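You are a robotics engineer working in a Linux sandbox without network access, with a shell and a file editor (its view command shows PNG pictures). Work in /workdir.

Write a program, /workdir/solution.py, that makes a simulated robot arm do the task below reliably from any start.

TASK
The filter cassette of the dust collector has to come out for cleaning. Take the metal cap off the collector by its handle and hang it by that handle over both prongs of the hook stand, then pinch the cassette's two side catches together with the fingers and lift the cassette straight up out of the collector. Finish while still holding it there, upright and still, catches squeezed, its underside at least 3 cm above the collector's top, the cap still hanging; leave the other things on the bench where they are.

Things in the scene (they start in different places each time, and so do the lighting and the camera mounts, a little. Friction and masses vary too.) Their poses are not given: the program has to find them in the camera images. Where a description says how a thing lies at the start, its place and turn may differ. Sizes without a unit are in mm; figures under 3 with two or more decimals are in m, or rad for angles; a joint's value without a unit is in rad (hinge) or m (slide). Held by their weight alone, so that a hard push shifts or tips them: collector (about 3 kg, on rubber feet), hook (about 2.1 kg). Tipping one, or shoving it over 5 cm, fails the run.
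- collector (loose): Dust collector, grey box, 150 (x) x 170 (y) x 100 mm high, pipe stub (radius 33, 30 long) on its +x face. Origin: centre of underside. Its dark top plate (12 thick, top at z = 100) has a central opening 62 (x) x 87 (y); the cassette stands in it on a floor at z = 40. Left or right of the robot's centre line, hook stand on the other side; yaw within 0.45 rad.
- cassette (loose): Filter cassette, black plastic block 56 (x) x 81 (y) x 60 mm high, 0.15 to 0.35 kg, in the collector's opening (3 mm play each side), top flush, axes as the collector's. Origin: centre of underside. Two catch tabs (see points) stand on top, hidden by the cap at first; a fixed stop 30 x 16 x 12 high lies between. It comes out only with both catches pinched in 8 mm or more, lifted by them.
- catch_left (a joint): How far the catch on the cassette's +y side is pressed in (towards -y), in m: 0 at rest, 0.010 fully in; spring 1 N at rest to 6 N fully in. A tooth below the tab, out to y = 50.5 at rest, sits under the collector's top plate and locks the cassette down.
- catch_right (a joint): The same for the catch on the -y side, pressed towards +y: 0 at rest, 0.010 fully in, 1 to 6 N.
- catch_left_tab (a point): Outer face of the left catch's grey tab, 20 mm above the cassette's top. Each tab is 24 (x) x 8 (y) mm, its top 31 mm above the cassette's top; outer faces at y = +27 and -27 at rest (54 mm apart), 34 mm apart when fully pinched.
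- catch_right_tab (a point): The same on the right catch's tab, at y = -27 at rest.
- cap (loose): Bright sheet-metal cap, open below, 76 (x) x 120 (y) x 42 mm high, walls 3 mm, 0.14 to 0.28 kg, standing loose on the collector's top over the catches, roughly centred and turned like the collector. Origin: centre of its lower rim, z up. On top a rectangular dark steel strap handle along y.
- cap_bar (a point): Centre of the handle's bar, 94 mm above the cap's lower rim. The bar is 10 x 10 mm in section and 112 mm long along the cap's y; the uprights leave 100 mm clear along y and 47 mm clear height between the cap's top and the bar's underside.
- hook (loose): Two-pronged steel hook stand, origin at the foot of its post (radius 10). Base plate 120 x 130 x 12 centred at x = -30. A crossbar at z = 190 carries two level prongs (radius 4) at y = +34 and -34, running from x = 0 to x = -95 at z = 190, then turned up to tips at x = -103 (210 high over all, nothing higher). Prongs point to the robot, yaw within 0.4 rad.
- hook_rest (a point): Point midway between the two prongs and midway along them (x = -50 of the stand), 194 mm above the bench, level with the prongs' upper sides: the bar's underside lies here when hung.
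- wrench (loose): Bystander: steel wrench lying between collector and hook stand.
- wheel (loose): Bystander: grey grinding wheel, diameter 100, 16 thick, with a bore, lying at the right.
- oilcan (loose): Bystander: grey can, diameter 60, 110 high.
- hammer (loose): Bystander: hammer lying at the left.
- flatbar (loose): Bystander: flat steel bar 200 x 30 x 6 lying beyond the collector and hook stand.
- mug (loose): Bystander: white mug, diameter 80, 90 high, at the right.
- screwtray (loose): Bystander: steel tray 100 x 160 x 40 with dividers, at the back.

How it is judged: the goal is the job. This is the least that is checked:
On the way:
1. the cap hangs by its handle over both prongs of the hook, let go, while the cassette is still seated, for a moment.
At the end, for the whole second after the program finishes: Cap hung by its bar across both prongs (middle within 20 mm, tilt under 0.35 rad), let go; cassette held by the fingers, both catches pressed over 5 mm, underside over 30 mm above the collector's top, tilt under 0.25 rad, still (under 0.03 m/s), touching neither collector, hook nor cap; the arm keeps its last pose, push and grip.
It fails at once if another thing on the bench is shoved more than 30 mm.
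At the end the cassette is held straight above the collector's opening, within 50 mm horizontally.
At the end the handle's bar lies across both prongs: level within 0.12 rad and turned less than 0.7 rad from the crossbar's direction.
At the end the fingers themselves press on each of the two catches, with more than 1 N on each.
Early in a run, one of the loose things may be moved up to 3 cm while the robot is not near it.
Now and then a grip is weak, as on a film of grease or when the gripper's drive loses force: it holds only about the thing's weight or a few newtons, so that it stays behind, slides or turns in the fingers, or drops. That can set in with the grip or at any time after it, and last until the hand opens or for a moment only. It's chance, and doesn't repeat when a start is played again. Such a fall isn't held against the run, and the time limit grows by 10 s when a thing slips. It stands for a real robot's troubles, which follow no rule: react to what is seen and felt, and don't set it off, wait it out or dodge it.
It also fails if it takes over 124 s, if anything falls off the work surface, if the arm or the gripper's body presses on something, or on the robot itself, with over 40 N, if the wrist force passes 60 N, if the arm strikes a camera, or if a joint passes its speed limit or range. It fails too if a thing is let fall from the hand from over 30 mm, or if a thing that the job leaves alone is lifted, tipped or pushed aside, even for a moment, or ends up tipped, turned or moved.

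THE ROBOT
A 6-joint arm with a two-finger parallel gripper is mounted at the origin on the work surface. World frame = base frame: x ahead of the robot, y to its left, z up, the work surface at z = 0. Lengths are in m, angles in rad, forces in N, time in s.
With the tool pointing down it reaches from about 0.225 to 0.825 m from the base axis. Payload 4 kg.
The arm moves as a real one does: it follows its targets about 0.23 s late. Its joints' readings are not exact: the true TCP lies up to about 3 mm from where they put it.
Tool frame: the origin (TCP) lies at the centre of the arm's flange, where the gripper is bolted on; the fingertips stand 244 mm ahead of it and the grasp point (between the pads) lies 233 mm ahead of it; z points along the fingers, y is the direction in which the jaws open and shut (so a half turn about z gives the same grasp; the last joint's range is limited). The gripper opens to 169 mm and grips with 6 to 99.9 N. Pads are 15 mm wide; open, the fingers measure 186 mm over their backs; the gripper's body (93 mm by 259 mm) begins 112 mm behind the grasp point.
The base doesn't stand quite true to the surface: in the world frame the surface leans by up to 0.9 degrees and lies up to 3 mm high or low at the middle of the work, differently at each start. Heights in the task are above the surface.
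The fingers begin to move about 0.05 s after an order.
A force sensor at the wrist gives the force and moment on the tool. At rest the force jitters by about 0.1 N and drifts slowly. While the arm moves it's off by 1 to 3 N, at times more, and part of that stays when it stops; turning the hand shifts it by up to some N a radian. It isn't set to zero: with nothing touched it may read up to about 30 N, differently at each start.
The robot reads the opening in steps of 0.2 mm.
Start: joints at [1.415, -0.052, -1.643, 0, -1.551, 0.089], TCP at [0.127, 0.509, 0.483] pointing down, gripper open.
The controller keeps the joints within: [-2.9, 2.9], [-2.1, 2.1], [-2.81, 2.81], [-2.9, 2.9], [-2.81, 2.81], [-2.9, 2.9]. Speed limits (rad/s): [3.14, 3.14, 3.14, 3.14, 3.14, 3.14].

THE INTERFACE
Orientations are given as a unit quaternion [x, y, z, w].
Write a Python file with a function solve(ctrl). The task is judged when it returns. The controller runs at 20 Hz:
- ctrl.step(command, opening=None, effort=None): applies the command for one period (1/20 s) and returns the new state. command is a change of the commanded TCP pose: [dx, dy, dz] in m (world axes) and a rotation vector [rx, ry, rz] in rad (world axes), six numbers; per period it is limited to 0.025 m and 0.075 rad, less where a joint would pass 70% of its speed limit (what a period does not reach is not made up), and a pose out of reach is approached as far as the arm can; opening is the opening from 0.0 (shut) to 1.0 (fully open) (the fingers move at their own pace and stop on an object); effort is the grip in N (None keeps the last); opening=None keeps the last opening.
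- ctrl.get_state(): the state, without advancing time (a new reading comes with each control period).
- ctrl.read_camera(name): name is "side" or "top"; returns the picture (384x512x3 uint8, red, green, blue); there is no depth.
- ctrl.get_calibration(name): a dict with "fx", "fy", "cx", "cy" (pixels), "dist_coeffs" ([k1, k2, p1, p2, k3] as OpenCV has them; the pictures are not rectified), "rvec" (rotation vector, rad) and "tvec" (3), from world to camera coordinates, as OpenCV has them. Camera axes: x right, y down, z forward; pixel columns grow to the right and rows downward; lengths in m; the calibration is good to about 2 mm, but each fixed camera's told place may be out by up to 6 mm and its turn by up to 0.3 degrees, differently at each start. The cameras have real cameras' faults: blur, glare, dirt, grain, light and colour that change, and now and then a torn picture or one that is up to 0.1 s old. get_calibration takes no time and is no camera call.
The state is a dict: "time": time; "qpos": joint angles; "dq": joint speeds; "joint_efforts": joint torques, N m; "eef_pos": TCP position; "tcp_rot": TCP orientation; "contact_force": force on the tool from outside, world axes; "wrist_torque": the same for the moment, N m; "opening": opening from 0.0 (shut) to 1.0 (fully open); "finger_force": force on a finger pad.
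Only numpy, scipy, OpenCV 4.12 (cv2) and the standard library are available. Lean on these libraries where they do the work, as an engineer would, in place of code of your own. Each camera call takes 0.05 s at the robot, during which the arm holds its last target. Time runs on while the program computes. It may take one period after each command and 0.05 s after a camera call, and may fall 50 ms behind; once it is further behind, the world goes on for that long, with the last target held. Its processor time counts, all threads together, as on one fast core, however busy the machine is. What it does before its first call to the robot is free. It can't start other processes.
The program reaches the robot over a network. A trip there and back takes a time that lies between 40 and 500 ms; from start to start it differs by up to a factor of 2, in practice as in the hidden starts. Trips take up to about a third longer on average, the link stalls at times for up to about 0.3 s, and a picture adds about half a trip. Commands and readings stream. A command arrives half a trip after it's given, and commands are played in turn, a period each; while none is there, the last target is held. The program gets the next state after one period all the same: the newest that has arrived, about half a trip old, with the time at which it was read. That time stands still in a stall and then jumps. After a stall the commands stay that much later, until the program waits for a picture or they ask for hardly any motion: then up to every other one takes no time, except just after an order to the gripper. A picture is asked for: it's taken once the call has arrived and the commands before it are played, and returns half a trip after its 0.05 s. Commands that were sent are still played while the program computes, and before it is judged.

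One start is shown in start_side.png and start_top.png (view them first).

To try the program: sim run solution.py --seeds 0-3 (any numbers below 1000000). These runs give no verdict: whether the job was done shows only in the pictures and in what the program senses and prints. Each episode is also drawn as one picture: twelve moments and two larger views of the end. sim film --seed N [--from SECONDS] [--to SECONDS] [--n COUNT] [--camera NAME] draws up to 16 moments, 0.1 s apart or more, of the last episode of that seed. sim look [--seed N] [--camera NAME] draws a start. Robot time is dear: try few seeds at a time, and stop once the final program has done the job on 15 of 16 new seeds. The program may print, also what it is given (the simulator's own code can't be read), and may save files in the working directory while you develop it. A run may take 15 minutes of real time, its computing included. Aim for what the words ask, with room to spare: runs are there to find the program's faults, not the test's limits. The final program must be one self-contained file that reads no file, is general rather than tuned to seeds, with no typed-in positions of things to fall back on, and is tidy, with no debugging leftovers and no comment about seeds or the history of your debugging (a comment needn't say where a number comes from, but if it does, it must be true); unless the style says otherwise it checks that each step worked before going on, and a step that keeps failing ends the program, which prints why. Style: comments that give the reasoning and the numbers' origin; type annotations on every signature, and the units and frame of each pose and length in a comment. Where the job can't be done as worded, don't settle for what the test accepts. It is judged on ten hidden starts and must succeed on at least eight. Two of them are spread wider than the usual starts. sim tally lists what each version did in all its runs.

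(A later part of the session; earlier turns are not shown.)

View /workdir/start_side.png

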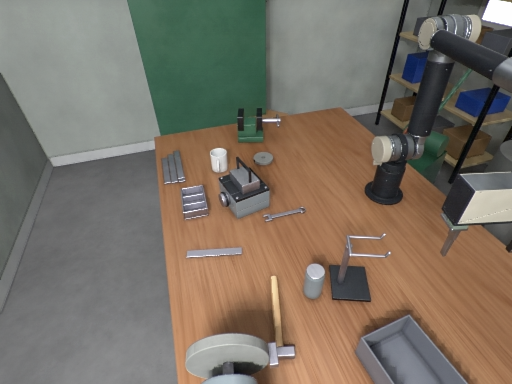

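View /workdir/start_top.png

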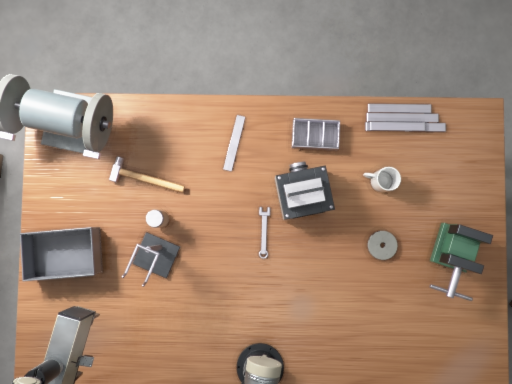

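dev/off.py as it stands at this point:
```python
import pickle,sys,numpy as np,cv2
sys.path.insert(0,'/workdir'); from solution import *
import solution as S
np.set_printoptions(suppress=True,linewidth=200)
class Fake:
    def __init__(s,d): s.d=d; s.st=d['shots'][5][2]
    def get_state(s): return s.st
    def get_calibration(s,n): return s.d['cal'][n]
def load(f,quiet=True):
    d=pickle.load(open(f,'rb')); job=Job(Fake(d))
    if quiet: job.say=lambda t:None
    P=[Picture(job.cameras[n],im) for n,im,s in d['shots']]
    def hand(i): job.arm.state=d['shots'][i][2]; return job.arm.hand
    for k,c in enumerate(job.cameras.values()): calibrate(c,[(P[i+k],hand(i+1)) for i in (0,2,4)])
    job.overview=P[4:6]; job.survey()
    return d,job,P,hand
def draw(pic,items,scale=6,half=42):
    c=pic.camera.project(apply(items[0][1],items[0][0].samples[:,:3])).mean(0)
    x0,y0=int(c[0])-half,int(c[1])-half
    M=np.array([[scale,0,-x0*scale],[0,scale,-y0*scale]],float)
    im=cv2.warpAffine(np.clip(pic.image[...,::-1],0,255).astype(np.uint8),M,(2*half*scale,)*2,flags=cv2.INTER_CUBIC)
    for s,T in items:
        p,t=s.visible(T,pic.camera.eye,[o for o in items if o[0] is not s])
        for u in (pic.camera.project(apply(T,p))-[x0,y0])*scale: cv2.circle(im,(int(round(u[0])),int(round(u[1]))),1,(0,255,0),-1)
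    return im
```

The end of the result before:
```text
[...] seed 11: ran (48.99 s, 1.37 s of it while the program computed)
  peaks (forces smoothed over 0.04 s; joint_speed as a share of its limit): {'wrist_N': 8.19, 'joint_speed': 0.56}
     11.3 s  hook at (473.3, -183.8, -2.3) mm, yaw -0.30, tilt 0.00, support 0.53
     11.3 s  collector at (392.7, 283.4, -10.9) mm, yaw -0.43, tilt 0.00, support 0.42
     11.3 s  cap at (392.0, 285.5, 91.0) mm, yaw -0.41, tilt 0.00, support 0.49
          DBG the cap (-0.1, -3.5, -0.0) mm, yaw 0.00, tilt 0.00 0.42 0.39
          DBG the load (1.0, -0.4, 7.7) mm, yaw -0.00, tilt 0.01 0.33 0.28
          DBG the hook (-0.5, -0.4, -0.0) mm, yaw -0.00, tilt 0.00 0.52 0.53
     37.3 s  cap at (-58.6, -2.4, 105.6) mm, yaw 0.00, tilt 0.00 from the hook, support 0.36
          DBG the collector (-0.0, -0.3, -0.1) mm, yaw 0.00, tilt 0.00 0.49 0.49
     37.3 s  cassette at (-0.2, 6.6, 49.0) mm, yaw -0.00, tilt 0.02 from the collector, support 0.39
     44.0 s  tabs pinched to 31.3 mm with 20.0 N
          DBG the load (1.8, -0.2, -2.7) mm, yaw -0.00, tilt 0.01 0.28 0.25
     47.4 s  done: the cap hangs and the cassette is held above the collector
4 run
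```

```bash
cd /workdir/dev; cat > t5.py <<'E'
from off import *
import glob,re
for f in sorted(glob.glob('data/r*.pkl'),key=lambda f:int(re.findall(r'\d+',f)[0])):
    d,job,P,hand=load(f); L=d['log']
    def H(s): job.arm.state=s; return job.arm.hand
    i=[k for k,s in enumerate(L) if s['o']==0.0][0]; g=H(L[i+15])
    j=[k for k,s in enumerate(L) if k>i and s['o'] is not None and s['o']>0.1][0]; r=H(L[j])
    cz=relative(job.cap,g)[2,3]; hz=relative(job.hook,r)[2,3]
    cam=[relative(np.eye(4),c.from_world@np.linalg.inv(c.told)) for c in job.cameras.values()]
    print(f,'z err cap-hook (true-est) %.1f'%((HUNG_Z+cz-hz)*1e3),'col',(job.collector[:3,3]*1e3).round(1),'hook',(job.hook[:3,3]*1e3).round(1),*[np.r_[c[:3,3],rotvec_of(c)].round(4)*1e3 for c in cam])
E
python3 t5.py; cat > t6.py <<'E'
from off import *
d,job,P,hand=load('data/r11.pkl')
r=[draw(P[i],[(HAND,hand(i|1))],4,63) for i in (0,1,3,5)]
r2=[draw(P[i],[(COLLECTOR,job.collector),(CAP,job.cap)]) for i in (4,5)]+[draw(P[i],[(COLLECTOR,job.collector),(CASSETTE,job.collector@planar(0,0,.04))]) for i in (8,9)]
cv2.imwrite('/tmp/a.png',np.vstack([np.hstack(r),np.hstack(r2)]))
E
python3 t6.py
```

View /tmp/a.png

```text
data/r0.pkl z err cap-hook (true-est) 2.2 col [436.1 144.    3.9] hook [ 556.6 -114.1    2.8] [-0.9  1.8 -1.7 -1.6 -0.7 -2.7] [-2.4 -3.3 -0.8  2.5  0.3  4.3]
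data/r1.pkl z err cap-hook (true-est) 2.1 col [ 464.8 -138.2    1.7] hook [457.7 319.8   3.2] [-2.5  4.3 -2.2  2.1  0.7  0.6] [-5.3  1.4  0.3 -1.  -3.4  1.2]
data/r2.pkl z err cap-hook (true-est) 1.5 col [596.2 158.5   1. ] hook [ 591.1 -110.4   -1.8] [-4.   6.9 -3.  -1.1 -4.5  0. ] [-1.4 -4.3 -4.1  3.   0.1  0.6]
data/r3.pkl z err cap-hook (true-est) 0.9 col [ 474.1 -119.7   -2.4] hook [540.  148.   -0.6] [-1.2  4.6 -7.6  4.2  0.3  2.8] [ 0.8 -1.  -3.2  0.7  2.   1. ]
data/r4.pkl z err cap-hook (true-est) 1.8 col [574.3 281.6   1.1] hook [ 543.3 -260.4    3.9] [-1.6  2.1 -0.5 -1.2 -1.1 -4.2] [-1.2  2.2  1.9 -0.7  0.2  4.6]
data/r8.pkl z err cap-hook (true-est) 0.2 col [534.7 296.3   0.1] hook [ 616.1 -309.6    1.1] [-0.5 -2.3 -2.1  2.1 -0.9  0.3] [ 0.6 -0.7 -2.1  1.4  1.1  2.9]
data/r9.pkl z err cap-hook (true-est) 3.9 col [ 625.8 -127.2   -3.2] hook [510.8 246.9   0.4] [-3.6  5.7 -0.7 -2.9 -0.3 -3.4] [-2.3 -4.6 -1.   3.  -0.6  3.2]
data/r11.pkl z err cap-hook (true-est) 4.8 col [392.7 283.4 -10.9] hook [ 473.3 -183.8   -2.3] [-5.9 -0.8 -5.4  0.1 -1.5 -2.7] [-0.6  2.2 -1.7 -2.6  0.7 -0.4]
```

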